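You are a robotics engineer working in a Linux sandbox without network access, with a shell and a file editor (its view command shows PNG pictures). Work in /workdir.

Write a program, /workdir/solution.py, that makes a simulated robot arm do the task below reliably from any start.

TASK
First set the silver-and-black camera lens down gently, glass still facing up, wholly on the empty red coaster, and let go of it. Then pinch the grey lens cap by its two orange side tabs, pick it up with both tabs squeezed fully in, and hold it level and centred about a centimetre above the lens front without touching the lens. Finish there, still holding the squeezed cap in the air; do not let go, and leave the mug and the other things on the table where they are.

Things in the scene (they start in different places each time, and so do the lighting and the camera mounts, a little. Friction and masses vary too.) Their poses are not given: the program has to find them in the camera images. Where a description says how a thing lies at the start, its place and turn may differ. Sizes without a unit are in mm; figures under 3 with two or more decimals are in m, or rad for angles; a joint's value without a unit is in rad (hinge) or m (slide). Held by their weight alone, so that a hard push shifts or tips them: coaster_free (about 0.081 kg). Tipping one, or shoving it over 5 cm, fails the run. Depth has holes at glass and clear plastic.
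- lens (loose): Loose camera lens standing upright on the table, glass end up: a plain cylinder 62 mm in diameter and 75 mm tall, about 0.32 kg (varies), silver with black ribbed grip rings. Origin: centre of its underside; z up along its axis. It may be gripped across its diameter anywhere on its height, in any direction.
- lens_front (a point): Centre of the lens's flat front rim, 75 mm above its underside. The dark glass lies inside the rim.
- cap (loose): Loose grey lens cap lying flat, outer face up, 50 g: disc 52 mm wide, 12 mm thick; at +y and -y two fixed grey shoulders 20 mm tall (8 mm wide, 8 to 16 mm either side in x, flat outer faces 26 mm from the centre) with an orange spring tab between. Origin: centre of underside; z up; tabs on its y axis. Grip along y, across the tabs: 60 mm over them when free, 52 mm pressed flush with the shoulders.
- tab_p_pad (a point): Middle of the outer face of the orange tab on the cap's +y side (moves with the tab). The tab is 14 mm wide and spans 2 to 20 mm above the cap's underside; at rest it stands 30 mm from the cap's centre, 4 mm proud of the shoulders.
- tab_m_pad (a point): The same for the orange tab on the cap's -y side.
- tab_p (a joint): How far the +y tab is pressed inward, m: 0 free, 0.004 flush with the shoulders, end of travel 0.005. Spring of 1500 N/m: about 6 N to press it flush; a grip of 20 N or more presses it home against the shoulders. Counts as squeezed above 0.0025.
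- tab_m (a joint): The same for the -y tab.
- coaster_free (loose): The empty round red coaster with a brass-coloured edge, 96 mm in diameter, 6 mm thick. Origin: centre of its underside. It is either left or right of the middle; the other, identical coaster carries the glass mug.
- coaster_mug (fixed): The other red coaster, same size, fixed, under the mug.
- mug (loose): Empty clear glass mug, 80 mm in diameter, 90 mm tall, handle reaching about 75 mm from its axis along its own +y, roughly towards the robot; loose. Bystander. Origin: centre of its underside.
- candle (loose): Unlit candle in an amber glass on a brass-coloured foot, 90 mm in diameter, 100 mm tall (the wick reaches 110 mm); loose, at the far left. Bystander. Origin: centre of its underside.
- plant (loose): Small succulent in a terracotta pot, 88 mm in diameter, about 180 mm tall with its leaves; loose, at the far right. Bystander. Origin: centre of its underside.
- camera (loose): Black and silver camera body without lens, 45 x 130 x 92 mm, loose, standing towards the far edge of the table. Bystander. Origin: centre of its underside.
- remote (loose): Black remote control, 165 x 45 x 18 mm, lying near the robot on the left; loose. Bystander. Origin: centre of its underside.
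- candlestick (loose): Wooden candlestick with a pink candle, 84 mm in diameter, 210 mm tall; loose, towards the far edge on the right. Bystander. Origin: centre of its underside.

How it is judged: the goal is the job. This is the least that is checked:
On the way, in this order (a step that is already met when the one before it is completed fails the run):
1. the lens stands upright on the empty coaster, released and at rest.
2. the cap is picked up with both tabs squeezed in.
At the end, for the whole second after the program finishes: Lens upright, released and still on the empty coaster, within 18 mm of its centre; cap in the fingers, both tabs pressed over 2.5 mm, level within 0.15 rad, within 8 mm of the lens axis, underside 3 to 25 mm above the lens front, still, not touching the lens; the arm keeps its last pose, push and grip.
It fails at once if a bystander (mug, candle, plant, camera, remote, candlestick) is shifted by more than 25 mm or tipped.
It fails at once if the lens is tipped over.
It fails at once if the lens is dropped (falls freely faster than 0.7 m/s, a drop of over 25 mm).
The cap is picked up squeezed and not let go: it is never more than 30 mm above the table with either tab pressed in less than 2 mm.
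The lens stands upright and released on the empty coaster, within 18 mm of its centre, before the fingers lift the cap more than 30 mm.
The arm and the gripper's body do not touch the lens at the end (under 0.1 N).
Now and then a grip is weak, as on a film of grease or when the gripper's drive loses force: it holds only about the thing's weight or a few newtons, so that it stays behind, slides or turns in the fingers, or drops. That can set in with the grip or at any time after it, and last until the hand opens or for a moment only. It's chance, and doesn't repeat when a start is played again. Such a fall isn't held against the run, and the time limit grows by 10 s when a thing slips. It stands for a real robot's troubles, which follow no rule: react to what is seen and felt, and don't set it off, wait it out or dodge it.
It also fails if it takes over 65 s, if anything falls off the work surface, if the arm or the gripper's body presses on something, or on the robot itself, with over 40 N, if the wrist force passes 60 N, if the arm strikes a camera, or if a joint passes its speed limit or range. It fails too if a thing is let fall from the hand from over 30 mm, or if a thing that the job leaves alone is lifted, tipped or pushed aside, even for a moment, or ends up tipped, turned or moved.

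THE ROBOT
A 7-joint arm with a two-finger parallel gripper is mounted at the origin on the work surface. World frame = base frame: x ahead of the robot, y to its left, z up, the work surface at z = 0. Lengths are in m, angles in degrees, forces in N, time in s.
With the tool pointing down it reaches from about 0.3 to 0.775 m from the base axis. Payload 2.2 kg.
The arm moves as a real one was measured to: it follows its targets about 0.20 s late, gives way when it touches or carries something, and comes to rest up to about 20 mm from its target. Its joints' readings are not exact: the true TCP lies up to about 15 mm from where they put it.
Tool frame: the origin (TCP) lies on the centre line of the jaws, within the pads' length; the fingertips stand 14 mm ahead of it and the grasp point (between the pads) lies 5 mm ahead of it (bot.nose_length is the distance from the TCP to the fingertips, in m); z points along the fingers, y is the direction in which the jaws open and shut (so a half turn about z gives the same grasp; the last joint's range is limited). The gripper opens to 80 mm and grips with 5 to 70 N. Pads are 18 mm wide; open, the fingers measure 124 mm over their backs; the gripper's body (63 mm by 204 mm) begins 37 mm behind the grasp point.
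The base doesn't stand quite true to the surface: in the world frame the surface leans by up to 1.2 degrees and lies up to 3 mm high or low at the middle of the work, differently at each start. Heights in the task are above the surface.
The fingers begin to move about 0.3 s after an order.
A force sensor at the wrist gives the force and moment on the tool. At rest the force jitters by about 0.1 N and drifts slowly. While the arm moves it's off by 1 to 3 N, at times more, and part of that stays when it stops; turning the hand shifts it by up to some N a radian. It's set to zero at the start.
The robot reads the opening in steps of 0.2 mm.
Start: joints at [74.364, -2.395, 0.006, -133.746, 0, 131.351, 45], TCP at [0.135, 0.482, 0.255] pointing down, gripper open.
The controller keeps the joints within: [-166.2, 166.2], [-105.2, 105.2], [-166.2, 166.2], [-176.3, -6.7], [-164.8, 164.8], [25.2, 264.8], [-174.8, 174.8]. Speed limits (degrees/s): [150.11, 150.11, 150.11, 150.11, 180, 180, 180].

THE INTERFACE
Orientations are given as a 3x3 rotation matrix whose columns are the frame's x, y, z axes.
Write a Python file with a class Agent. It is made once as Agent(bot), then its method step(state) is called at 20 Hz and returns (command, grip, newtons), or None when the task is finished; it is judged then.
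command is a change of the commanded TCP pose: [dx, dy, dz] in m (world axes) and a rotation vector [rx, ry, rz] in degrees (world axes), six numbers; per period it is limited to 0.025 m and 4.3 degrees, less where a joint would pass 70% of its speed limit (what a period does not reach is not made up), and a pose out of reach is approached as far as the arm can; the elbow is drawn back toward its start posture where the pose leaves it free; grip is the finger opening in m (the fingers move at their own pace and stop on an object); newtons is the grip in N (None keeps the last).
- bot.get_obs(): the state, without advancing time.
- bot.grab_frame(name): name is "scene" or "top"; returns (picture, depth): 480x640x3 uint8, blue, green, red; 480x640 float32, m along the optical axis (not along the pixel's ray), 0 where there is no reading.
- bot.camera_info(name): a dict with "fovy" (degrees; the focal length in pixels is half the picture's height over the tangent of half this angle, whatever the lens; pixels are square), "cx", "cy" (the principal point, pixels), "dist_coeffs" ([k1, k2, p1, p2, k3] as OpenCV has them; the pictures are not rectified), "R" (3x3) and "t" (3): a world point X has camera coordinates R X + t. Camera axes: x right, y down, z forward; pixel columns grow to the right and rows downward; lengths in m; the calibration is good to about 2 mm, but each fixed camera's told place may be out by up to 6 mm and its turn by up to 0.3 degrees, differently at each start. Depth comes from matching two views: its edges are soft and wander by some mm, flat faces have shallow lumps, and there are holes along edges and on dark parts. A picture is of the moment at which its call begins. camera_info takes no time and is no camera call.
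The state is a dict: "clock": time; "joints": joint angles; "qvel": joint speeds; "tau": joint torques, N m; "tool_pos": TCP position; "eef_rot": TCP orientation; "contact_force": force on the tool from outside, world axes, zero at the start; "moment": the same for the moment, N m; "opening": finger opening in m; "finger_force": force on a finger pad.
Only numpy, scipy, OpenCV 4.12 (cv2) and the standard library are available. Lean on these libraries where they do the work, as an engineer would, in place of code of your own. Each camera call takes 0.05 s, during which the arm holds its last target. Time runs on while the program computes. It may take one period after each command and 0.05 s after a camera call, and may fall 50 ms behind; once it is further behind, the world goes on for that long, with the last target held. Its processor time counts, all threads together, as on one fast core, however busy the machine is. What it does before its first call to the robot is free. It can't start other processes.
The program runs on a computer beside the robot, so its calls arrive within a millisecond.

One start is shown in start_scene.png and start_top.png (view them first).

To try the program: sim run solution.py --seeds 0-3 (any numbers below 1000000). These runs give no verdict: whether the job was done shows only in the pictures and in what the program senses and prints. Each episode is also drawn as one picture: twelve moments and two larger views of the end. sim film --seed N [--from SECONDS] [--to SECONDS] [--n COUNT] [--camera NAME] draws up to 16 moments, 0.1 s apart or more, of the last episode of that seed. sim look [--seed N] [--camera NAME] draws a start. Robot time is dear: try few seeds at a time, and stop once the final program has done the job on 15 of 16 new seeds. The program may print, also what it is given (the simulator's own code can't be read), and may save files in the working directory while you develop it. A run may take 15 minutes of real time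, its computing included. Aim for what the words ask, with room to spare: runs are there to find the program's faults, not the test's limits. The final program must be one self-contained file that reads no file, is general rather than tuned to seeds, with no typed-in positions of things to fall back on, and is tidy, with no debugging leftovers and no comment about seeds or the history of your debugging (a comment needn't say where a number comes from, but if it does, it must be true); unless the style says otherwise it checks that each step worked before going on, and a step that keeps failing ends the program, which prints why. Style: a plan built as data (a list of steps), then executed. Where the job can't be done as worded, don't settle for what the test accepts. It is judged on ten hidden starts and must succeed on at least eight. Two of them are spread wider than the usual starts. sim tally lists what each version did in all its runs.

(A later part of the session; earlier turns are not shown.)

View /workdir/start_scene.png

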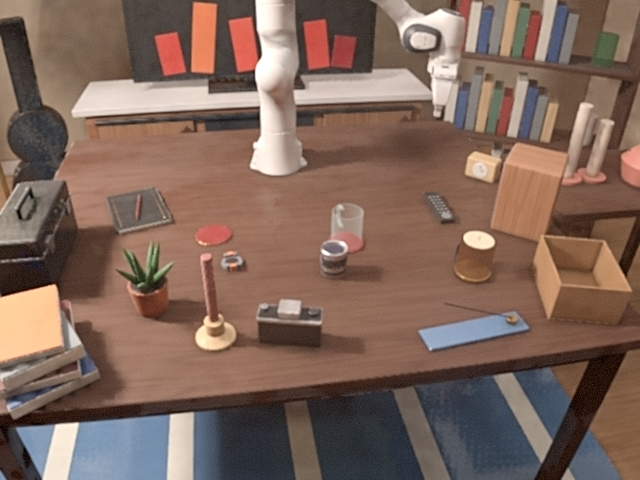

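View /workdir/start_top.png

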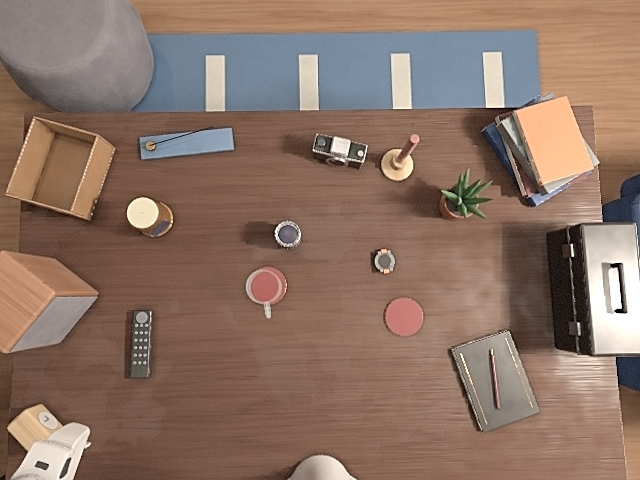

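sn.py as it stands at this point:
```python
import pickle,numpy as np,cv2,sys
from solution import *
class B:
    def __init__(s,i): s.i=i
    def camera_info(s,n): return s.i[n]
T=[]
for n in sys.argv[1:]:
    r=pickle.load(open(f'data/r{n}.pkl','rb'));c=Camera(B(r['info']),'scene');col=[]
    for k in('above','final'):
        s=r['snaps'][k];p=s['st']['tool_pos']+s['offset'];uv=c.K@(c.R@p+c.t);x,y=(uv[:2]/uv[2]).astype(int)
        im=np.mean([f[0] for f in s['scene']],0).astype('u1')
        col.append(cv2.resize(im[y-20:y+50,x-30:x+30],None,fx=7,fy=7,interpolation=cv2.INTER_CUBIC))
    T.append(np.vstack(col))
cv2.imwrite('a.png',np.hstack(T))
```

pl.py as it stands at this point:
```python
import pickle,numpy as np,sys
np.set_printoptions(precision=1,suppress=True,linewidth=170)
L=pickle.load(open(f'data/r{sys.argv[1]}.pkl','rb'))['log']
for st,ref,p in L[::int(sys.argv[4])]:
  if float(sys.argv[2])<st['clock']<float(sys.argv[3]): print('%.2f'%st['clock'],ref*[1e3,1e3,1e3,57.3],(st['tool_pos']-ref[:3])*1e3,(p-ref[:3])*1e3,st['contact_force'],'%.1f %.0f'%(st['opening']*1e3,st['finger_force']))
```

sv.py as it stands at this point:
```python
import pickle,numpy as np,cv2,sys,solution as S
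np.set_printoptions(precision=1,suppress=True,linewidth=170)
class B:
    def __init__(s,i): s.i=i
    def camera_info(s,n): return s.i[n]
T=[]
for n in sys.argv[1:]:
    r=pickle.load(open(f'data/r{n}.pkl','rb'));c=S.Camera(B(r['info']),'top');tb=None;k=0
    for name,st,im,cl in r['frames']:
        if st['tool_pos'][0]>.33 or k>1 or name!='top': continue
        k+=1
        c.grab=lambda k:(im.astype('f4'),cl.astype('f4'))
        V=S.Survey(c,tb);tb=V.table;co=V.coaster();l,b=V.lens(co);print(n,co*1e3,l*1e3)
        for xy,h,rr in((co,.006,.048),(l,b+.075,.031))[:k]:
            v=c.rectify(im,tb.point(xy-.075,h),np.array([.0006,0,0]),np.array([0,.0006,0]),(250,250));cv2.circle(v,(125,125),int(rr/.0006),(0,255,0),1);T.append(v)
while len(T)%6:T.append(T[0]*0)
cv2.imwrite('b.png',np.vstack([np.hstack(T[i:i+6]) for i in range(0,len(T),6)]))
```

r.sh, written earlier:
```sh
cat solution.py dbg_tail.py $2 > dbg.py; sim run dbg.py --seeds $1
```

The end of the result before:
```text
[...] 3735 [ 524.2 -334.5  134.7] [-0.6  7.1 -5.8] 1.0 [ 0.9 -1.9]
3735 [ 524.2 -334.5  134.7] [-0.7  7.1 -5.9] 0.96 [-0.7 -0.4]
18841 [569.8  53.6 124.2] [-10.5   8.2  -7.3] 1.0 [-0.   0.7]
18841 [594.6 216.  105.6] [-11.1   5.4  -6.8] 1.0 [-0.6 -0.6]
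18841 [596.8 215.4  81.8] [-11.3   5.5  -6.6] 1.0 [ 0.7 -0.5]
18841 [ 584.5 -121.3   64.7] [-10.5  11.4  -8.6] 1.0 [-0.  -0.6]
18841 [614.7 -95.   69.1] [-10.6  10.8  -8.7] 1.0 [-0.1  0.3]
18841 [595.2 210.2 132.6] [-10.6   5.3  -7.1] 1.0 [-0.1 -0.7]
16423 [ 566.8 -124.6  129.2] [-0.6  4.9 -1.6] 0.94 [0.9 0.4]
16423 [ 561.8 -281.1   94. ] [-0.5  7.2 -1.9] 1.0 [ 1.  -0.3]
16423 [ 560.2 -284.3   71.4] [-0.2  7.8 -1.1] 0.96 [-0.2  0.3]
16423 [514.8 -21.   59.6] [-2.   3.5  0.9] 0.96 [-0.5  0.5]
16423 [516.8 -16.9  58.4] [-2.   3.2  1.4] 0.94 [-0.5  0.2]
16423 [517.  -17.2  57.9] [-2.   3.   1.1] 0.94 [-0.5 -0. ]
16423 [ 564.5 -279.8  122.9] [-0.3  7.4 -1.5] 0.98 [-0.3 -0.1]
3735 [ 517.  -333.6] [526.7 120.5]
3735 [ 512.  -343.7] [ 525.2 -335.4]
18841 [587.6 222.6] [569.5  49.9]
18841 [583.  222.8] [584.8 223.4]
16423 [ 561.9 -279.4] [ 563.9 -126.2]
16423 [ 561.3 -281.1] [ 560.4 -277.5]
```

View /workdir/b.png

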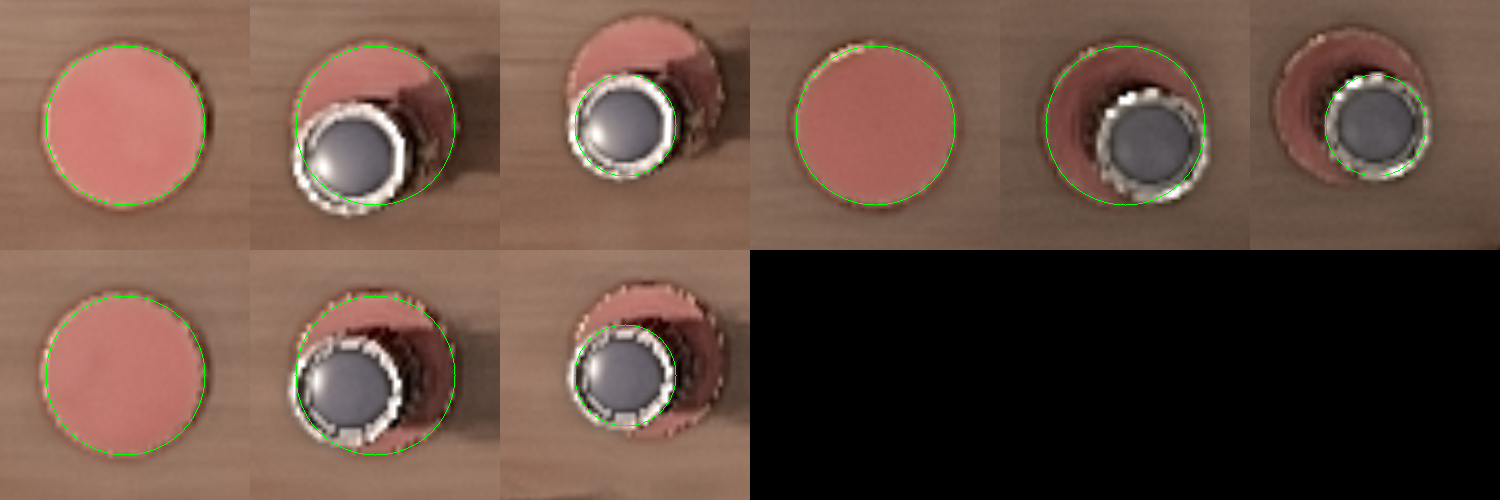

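```bash
cd /workdir; bash r.sh 3-6 | tee o.txt; python3 sn.py $(awk '/ rec /{print $2}' o.txt)
```

View /workdir/a.png

```text
seed 3: ran (31.77 s, 0.12 s of it while the program computed)
  peaks (forces smoothed over 0.04 s; joint_speed as a share of its limit): {'wrist_N': 8.32, 'joint_speed': 0.39}
  printed:
      0.1 look over the tabl at [134.1 479.2 259.7  74.4] off [0. 0. 0.] w 80.5 ff 0 F [-0.2 -0.  -0.1] lens [622.5  33.6] coaster [417.8 247.6] cap [503.5 -49.1] 150
      6.5 grip the lens      at [623.   34.7  60.3  -0. ] off [-5.8 -1.4 -4.4] w 61.1 ff 35 F [-0.2 -0.4  0.3] 
      9.5 carry the lens     at [422.2 240.2 103.7   0.1] off [-5.8 -1.4 -4.4] w 61.1 ff 35 F [-0.6 -1.  -3.4] 
     13.2 set the lens down  at [421.2 249.   68.5   0.1] off [-5.6 -6.  -2.8] w 80.0 ff 0 F [-0.  -0.8 -0.1] 
     18.9 centre the lens    at [305.8   2.2 201.   46.2] off [-5.9 -6.3 -2.8] w 80.0 ff 0 F [ 0.3 -0.3  0.1] 
     19.1 check the lens     at [307.2   0.1 199.3  46.1] off [-5.2 -8.3 -2.8] w 80.0 ff 0 F [ 0.2 -0.2 -0.2] lens [419.7 245.5] coaster [419.  246.6] cap [503.7 -49. ] 150 DISC [   4.7    0.  -281. ]
     19.1 make room for the  at [307.2   0.1 199.3  46.1] off [-5.2 -8.3 -2.8] w 80.0 ff 0 F [ 0.2 -0.2 -0.2] 
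     25.3 pinch the cap      at [504.3 -48.7  16.7 -29.1] off [-7.1 -2.2 -4.1] w 51.8 ff 35 F [-0.  -0.7 -0.3]  DISC [   4.7    0.  -282.4]
     28.3 carry the cap      at [418.4 233.2 125.3 -18.8] off [-7.1 -2.2 -4.1] w 51.8 ff 35 F [-0.2 -0.7 -1. ] 
     30.4 hold the cap over  at [420.4 245.3 108.4 -18.5] off [-4.6 -7.8 -4.6] w 51.8 ff 35 F [ 0.1 -1.  -0.6] 
    Done: the lens is on the coaster and the squeezed cap is held above it.
    rec 4937
seed 4: ran (55.42 s, 0.07 s of it while the program computed)
  peaks (forces smoothed over 0.04 s; joint_speed as a share of its limit): {'wrist_N': 9.11, 'joint_speed': 0.47}
  printed:
      0.1 look over the tabl at [134.1 479.2 244.9  74.4] off [0. 0. 0.] w 80.5 ff 0 F [ 0.1 -0.1 -0.1] lens [711.7 -23.2] coaster [ 537.3 -272.3] cap [470.3 -44.5] 19
      6.9 grip the lens      at [712.1 -23.6  60.4   9.9] off [-10.7   1.1  -9.5] w 61.1 ff 35 F [-1.3  1.7  1.5] 
      9.9 carry the lens     at [ 541.1 -265.1  102.8    9.2] off [-10.7   1.1  -9.5] w 61.1 ff 35 F [-0.6  0.5 -3.5] 
     13.8 set the lens down  at [ 541.3 -274.    68.5   10.3] off [-10.1   6.5  -8.4] w 80.0 ff 0 F [-0.2  1.7 -0.2] 
     20.0 centre the lens    at [305.9  -2.1 200.7 -46.3] off [-10.1   6.4  -8.3] w 80.0 ff 0 F [1.1 2.4 0.1] 
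    20.0 s, check the lens: the lens stands 18 mm off the coaster's centre
     20.8 look over the tabl at [308.   -1.4 200.3 -46.1] off [-10.1   6.4  -8.3] w 80.0 ff 0 F [ 1.2  2.3 -0.2] lens [ 538.4 -272.4] coaster [ 539.7 -275.5] cap [470.3 -44.5] 19
     25.9 grip the lens      at [ 538.5 -272.8   66.8    0.3] off [-9.7  6.3 -8.4] w 61.1 ff 35 F [-0.3  2.1  0.5] 
     26.9 carry the lens     at [ 538.9 -273.3  103.4    0.4] off [-9.7  6.3 -8.4] w 61.1 ff 35 F [-0.6  2.4 -3.8] 
     30.4 set the lens down  at [ 543.4 -277.2   69.6    0. ] off [-10.1   6.3  -8.5] w 80.0 ff 0 F [ 0.   2.1 -0.3] 
     36.5 centre the lens    at [306.   -2.6 201.   46.2] off [-10.4   6.4  -8.3] w 80.0 ff 0 F [-0.1  0.7  0.5] 
     36.7 check the lens     at [307.6  -2.4 199.1  46. ] off [-9.8  6.2 -8.3] w 80.0 ff 0 F [-0.5  0.7  0.1] lens [ 539.8 -275.6] coaster [ 541.1 -277.5] cap [470.2 -44.4] 19 DISC [   3.4    2.1 -281. ]
     36.7 make room for the  at [307.6  -2.4 199.1  46. ] off [-9.8  6.2 -8.3] w 80.0 ff 0 F [-0.5  0.7  0.1] 
    41.0 s, pinch the cap: the hand ran into something
     43.2 make room for the  at [304.8  -1.2 200.7  19.1] off [-10.    2.8  -5.6] w 80.0 ff 0 F [-0.3  1.5 -0. ] 
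     49.1 pinch the cap      at [471.4 -44.8  17.   18.9] off [-9.9  2.8 -6.6] w 51.8 ff 35 F [ 0.1  1.5 -0. ]  DISC [   3.4    2.1 -282. ]
     51.7 carry the cap      at [ 529.8 -262.5  125.4    8.1] off [-9.9  2.8 -6.6] w 51.8 ff 35 F [-0.2  1.9 -0.3] 
     54.0 hold the cap over  at [ 540.6 -275.9  108.8    7.3] off [-9.3  6.4 -9.1] w 51.8 ff 35 F [ 0.2  1.6 -0.6] 
    Done: the lens is on the coaster and the squeezed cap is held above it.
    rec 5172
seed 5: ran (29.27 s, 0.07 s of it while the program computed)
  peaks (forces smoothed over 0.04 s; joint_speed as a share of its limit): {'wrist_N': 9.6, 'joint_speed': 0.55}
  printed:
      0.1 look over the tabl at [134.1 479.2 243.4  74.4] off [0. 0. 0.] w 80.5 ff 0 F [-0.1 -0.1  0.1] lens [550.8 172.9] coaster [405.6 289.9] cap [443.  130.5] 43
      5.9 grip the lens      at [551.1 173.6  60.2  -0.1] off [-6.6 -1.2 -6.7] w 61.1 ff 35 F [ 1.6 -0.5  0.1] 
      8.1 carry the lens     at [413.9 283.8 101.7   0.1] off [-6.6 -1.2 -6.7] w 61.1 ff 35 F [ 1.9 -0.2 -4.5] 
     11.9 set the lens down  at [408.9 292.8  68.5   0. ] off [-5.6 -3.4 -5.4] w 80.0 ff 0 F [ 1.5 -0.9  0. ] 
     17.7 centre the lens    at [306.4   2.3 200.5  46.3] off [-5.7 -3.5 -5. ] w 80.0 ff 0 F [ 0.8 -0.3 -0.1] 
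     17.9 check the lens     at [307.4   1.1 199.3  46.2] off [-5.4 -4.6 -5. ] w 80.0 ff 0 F [ 0.9 -0.5 -0.2] lens [407.2 289.4] coaster [405.  287.6] cap [443.  130.5] 43 DISC [   4.5    0.9 -281. ]
     17.9 make room for the  at [307.4   1.1 199.3  46.2] off [-5.4 -4.6 -5. ] w 80.0 ff 0 F [ 0.9 -0.5 -0.2] 
     23.4 pinch the cap      at [444.1 130.9  17.   43. ] off [-7.3 -1.5 -5.5] w 51.8 ff 39 F [ 0.8 -0.  -0.1]  DISC [   4.5    0.9 -281.4]
     25.8 carry the cap      at [403.9 279.3 125.  -14.9] off [-7.3 -1.5 -5.5] w 51.8 ff 39 F [ 1.2 -0.6 -0.4] 
     27.9 hold the cap over  at [407.6 289.5 108.2 -20.8] off [-5.2 -4.4 -5.9] w 51.8 ff 39 F [ 1.7 -1.1 -0.7] 
    Done: the lens is on the coaster and the squeezed cap is held above it.
    rec 4108
seed 6: ran (31.95 s, 0.05 s of it while the program computed)
  peaks (forces smoothed over 0.04 s; joint_speed as a share of its limit): {'wrist_N': 8.77, 'joint_speed': 0.48}
  printed:
      0.1 look over the tabl at [134.1 479.2 235.9  74.4] off [0. 0. 0.] w 80.5 ff 0 F [-0.  -0.1  0. ] lens [603.8 121. ] coaster [ 405.3 -210.6] cap [471.9 -22.4] 176
      6.7 grip the lens      at [604.2 121.1  60.6 -85.1] off [-9.7 -1.5 -1.6] w 61.1 ff 35 F [-1.7 -3.7  1.5] 
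     10.7 carry the lens     at [ 410.1 -204.6  104.2  -90.4] off [-9.7 -1.5 -1.6] w 61.1 ff 35 F [-1.5 -4.8 -4. ] 
     14.5 set the lens down  at [ 409.7 -212.    69.4  -90.1] off [-5.8  5.7  2.4] w 80.0 ff 0 F [-1.1 -3.6  0.1] 
     20.1 centre the lens    at [306.3  -2.4 200.8   0.6] off [-5.9  5.7  2.3] w 80.0 ff 0 F [ 1.3 -1.4  0.6] 
     20.4 check the lens     at [307.2  -3.6 198.7   0.5] off [-5.5  4.1  2.3] w 80.0 ff 0 F [ 1.  -1.8  0.1] lens [ 406.7 -212.7] coaster [ 405.6 -214.6] cap [471.9 -22.4] 176 DISC [   3.     0.7 -281. ]
     20.4 make room for the  at [307.2  -3.6 198.7   0.5] off [-5.5  4.1  2.3] w 80.0 ff 0 F [ 1.  -1.8  0.1] 
     26.2 pinch the cap      at [472.6 -22.3  16.8  -4.3] off [-7.6 -0.6  2.2] w 51.6 ff 35 F [ 1.2 -1.9  0.1]  DISC [   3.     0.7 -279.8]
     28.6 carry the cap      at [ 406.6 -199.   124.1    1.6] off [-7.6 -0.6  2.2] w 51.6 ff 35 F [-0.8 -2.5 -1. ] 
     30.6 hold the cap over  at [ 407.1 -212.4  108.     2.5] off [-5.1  3.9  2.6] w 51.6 ff 35 F [ 1.1 -2.  -0.4] 
    Done: the lens is on the coaster and the squeezed cap is held above it.
    rec 17755
seed 3 drawn, picture: /workdir/pics/film_20_3.png
seed 4 drawn, picture: /workdir/pics/film_20_4.png
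seed 5 drawn, picture: /workdir/pics/film_20_5.png
seed 6 drawn, picture: /workdir/pics/film_20_6.png
4 run
```

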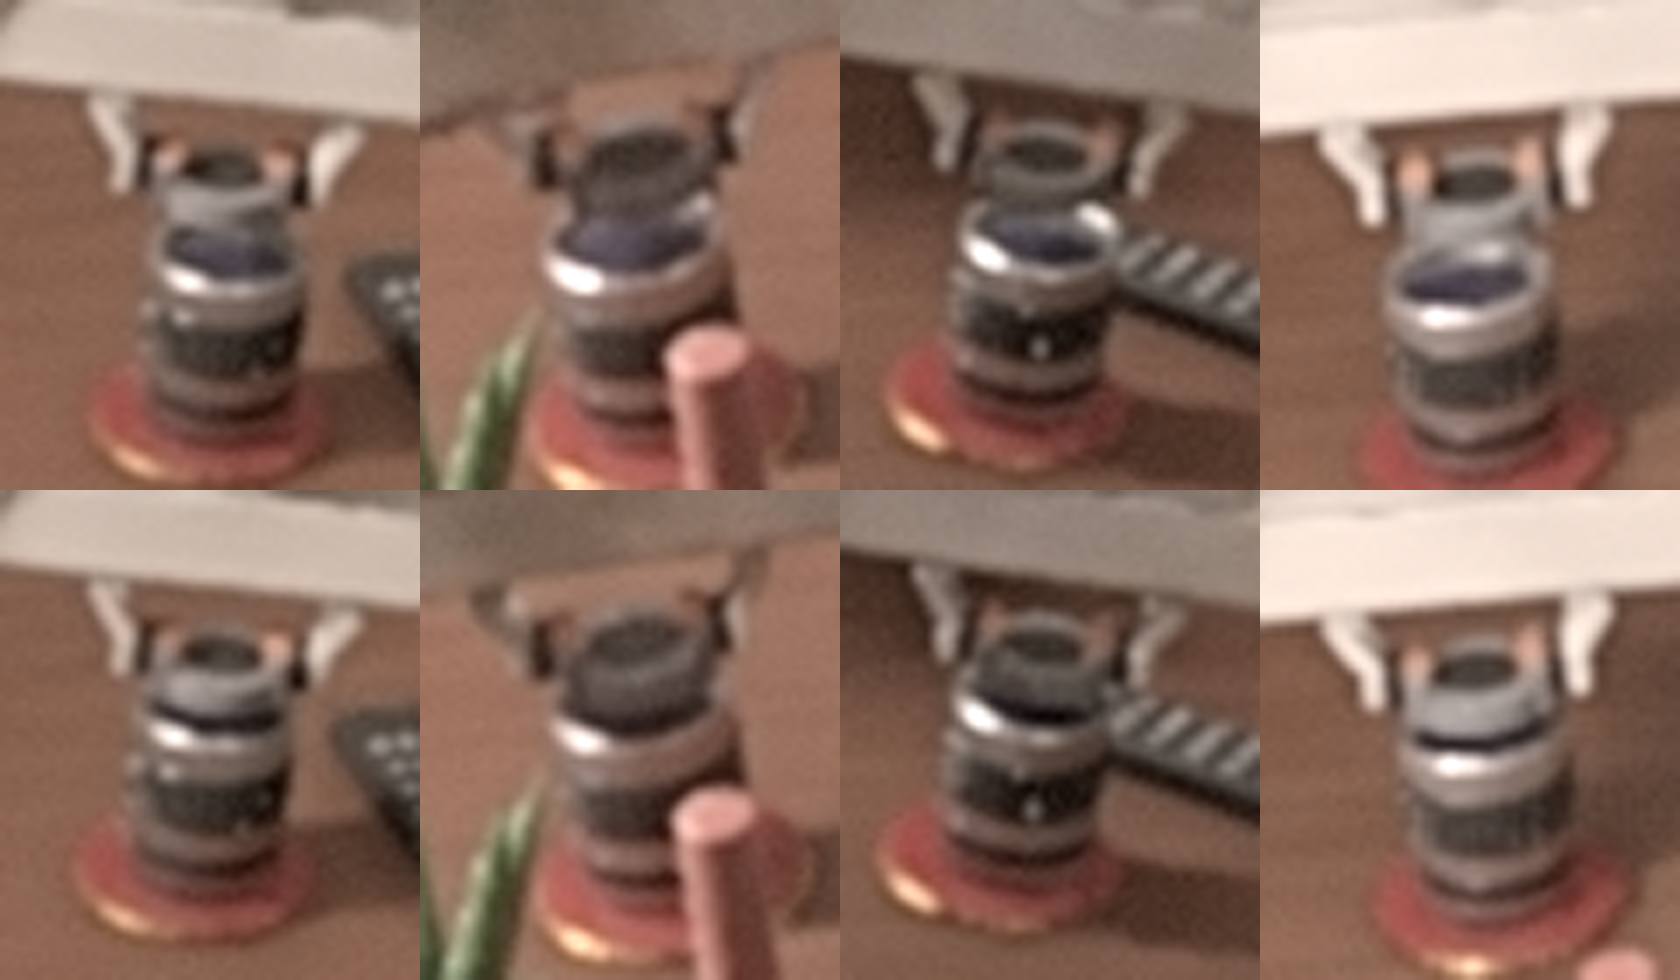

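```bash
cd /workdir; python3 pl.py 5172 40.2 41.6 1; sed -i 's/k>1 or/k>2 or/' sv.py; python3 sv.py 5172; cat > sp.py <<'E'
import pickle,numpy as np,glob
for f in glob.glob('data/r*.pkl'):
    L=pickle.load(open(f,'rb'))['log'];F=np.array([l[0]['contact_force'] for l in L]);from scipy.ndimage import median_filter as m
    d=np.linalg.norm(F-m(F,(7,1)),axis=1);i=np.argsort(-d)[:4];print(f,[(round(L[k][0]['clock'],2),d[k].round(1).item()) for k in i])
E
python3 sp.py
```

View /workdir/b.png

```text
40.22 [480.2 -47.2  35.5  19. ] [-0.6  0.4  6.2] [ 7.7 -3.1 -3.2] [-0.5  1.4 -0.3] 80.0 0
40.27 [480.2 -47.2  34.4  19. ] [-0.7  0.3  6. ] [ 7.8 -3.1 -3.1] [-0.   1.6 -0.1] 80.0 0
40.32 [480.2 -47.2  33.3  19. ] [-0.7  0.1  5.8] [ 7.8 -3.  -3.1] [-0.3  1.2  0.4] 80.0 0
40.37 [480.2 -47.2  32.2  19. ] [-0.6 -0.   5.6] [ 7.9 -2.8 -3.1] [-0.2  1.3  0.1] 80.0 0
40.42 [480.2 -47.2  31.1  19. ] [-0.5 -0.2  5.6] [ 7.9 -2.8 -3.1] [-0.1  1.6  0. ] 80.0 0
40.47 [480.2 -47.2  30.   19. ] [-0.4 -0.2  5.5] [ 7.9 -2.7 -3.1] [-0.4  0.8 -0.1] 80.0 0
40.52 [480.2 -47.2  28.9  19. ] [-0.3 -0.2  5.5] [ 7.9 -2.7 -3.1] [-0.2  0.9 -0.2] 80.0 0
40.57 [480.2 -47.2  27.8  19. ] [-0.2 -0.1  5.6] [ 7.9 -2.7 -3.1] [-0.1  1.4 -0.1] 80.0 0
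40.62 [480.2 -47.2  26.7  19. ] [-0.1 -0.   5.6] [ 7.9 -2.7 -3.2] [ 0.   1.4 -0.2] 80.0 0
40.67 [480.2 -47.2  25.6  19. ] [-0.   0.1  5.6] [ 7.8 -2.7 -3.2] [0.  1.6 0.1] 80.0 0
40.72 [480.2 -47.2  24.5  19. ] [0.  0.3 5.6] [ 7.8 -2.8 -3.2] [ 0.1  1.2 -0.2] 80.0 0
40.77 [480.2 -47.2  23.4  19. ] [0.1 0.4 5.7] [ 7.8 -2.9 -3.2] [0.1 1.6 0.1] 80.0 0
40.82 [480.2 -47.2  22.3  19. ] [0.1 0.4 5.7] [ 7.8 -3.  -3.3] [-0.4  1.  -0.2] 80.0 0
40.87 [480.2 -47.2  21.2  19. ] [0.1 0.5 5.7] [ 7.8 -3.  -3.3] [ 0.2  1.4 -0.1] 80.0 0
40.92 [480.2 -47.2  20.1  19. ] [0.  0.4 5.7] [ 7.8 -3.1 -3.3] [-0.2  1.3 -0.1] 80.0 0
40.97 [480.2 -47.2  19.   19. ] [0.  0.4 5.7] [ 7.8 -3.  -3.3] [-0.2  2.   0.1] 80.0 0
41.02 [480.3 -46.9  25.1  18.8] [ 0.   0.  -1.4] [-1.  -1.2  4.9] [-8.8  4.5 20.6] 80.0 11
41.07 [480.3 -46.9  29.1  18.8] [ 0.1 -0.  -5.2] [-1.1 -1.8  4.9] [-3.3  2.5  6.6] 80.0 4
41.12 [480.3 -46.9  35.2  18.8] [  0.1   0.  -11.3] [-1.1 -1.9  4.9] [-2.3  1.4  4.7] 80.0 3
41.17 [480.3 -46.9  43.   18.8] [  0.3   0.  -18.9] [-1.1 -1.9  4.8] [-0.4  2.  -0.1] 80.0 0
41.22 [480.3 -46.9  52.3  18.8] [  0.5  -0.2 -27.6] [-1.1 -1.9  4.8] [-0.3  0.9 -0.9] 80.0 0
41.27 [480.3 -46.9  62.5  18.8] [  0.7  -0.4 -36.6] [-1.2 -1.9  4.8] [ 0.2  0.7 -0.6] 80.0 0
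41.32 [480.3 -46.9  73.3  18.8] [  1.1  -0.8 -44.8] [-1.2 -1.8  4.8] [ 0.3  1.9 -1.1] 80.0 0
41.37 [480.3 -46.9  84.3  18.8] [  1.9  -1.4 -51.5] [-1.3 -1.8  4.9] [ 0.7  0.6 -0.4] 80.0 0
41.42 [480.3 -46.9  95.1  18.8] [  3.   -2.  -56.2] [-1.4 -1.7  5. ] [-0.3  1.5 -0.8] 80.0 0
41.47 [480.3 -46.9 105.3  18.8] [  4.4  -2.6 -58.4] [-1.5 -1.6  5. ] [ 1.1  1.2 -0.9] 80.0 0
41.52 [480.3 -46.9 114.6  18.8] [  5.8  -2.9 -58.1] [-1.7 -1.6  5.1] [-0.   1.3 -0.3] 80.0 0
41.57 [480.3 -46.9 122.4  18.8] [  7.2  -3.1 -55.2] [-2.  -1.5  5.1] [ 0.3  1.3 -0. ] 80.0 0
5172 [ 537.4 -274.7] [711.7 -23.3]
5172 [ 540.1 -275.7] [ 538.4 -272.2]
5172 [ 540.  -275.5] [ 538.4 -272.4]
data/r17755.pkl [(24.7, 11.3), (13.3, 5.8), (1.55, 5.1), (28.1, 3.6)]
data/r5172.pkl [(41.02, 22.3), (47.57, 12.9), (41.07, 7.1), (41.12, 4.9)]
data/r18841.pkl [(22.57, 10.2), (16.97, 3.9), (1.87, 3.4), (1.17, 3.2)]
data/r4937.pkl [(6.38, 4.7), (17.82, 3.4), (17.73, 3.2), (1.88, 3.2)]
data/r4108.pkl [(17.02, 4.6), (16.57, 4.2), (18.62, 3.1), (16.98, 2.9)]
data/r3735.pkl [(25.23, 3.3), (13.32, 3.0), (20.73, 2.9), (1.43, 2.9)]
data/r16423.pkl [(26.04, 3.6), (1.59, 3.3), (36.54, 3.0), (45.79, 2.9)]
```

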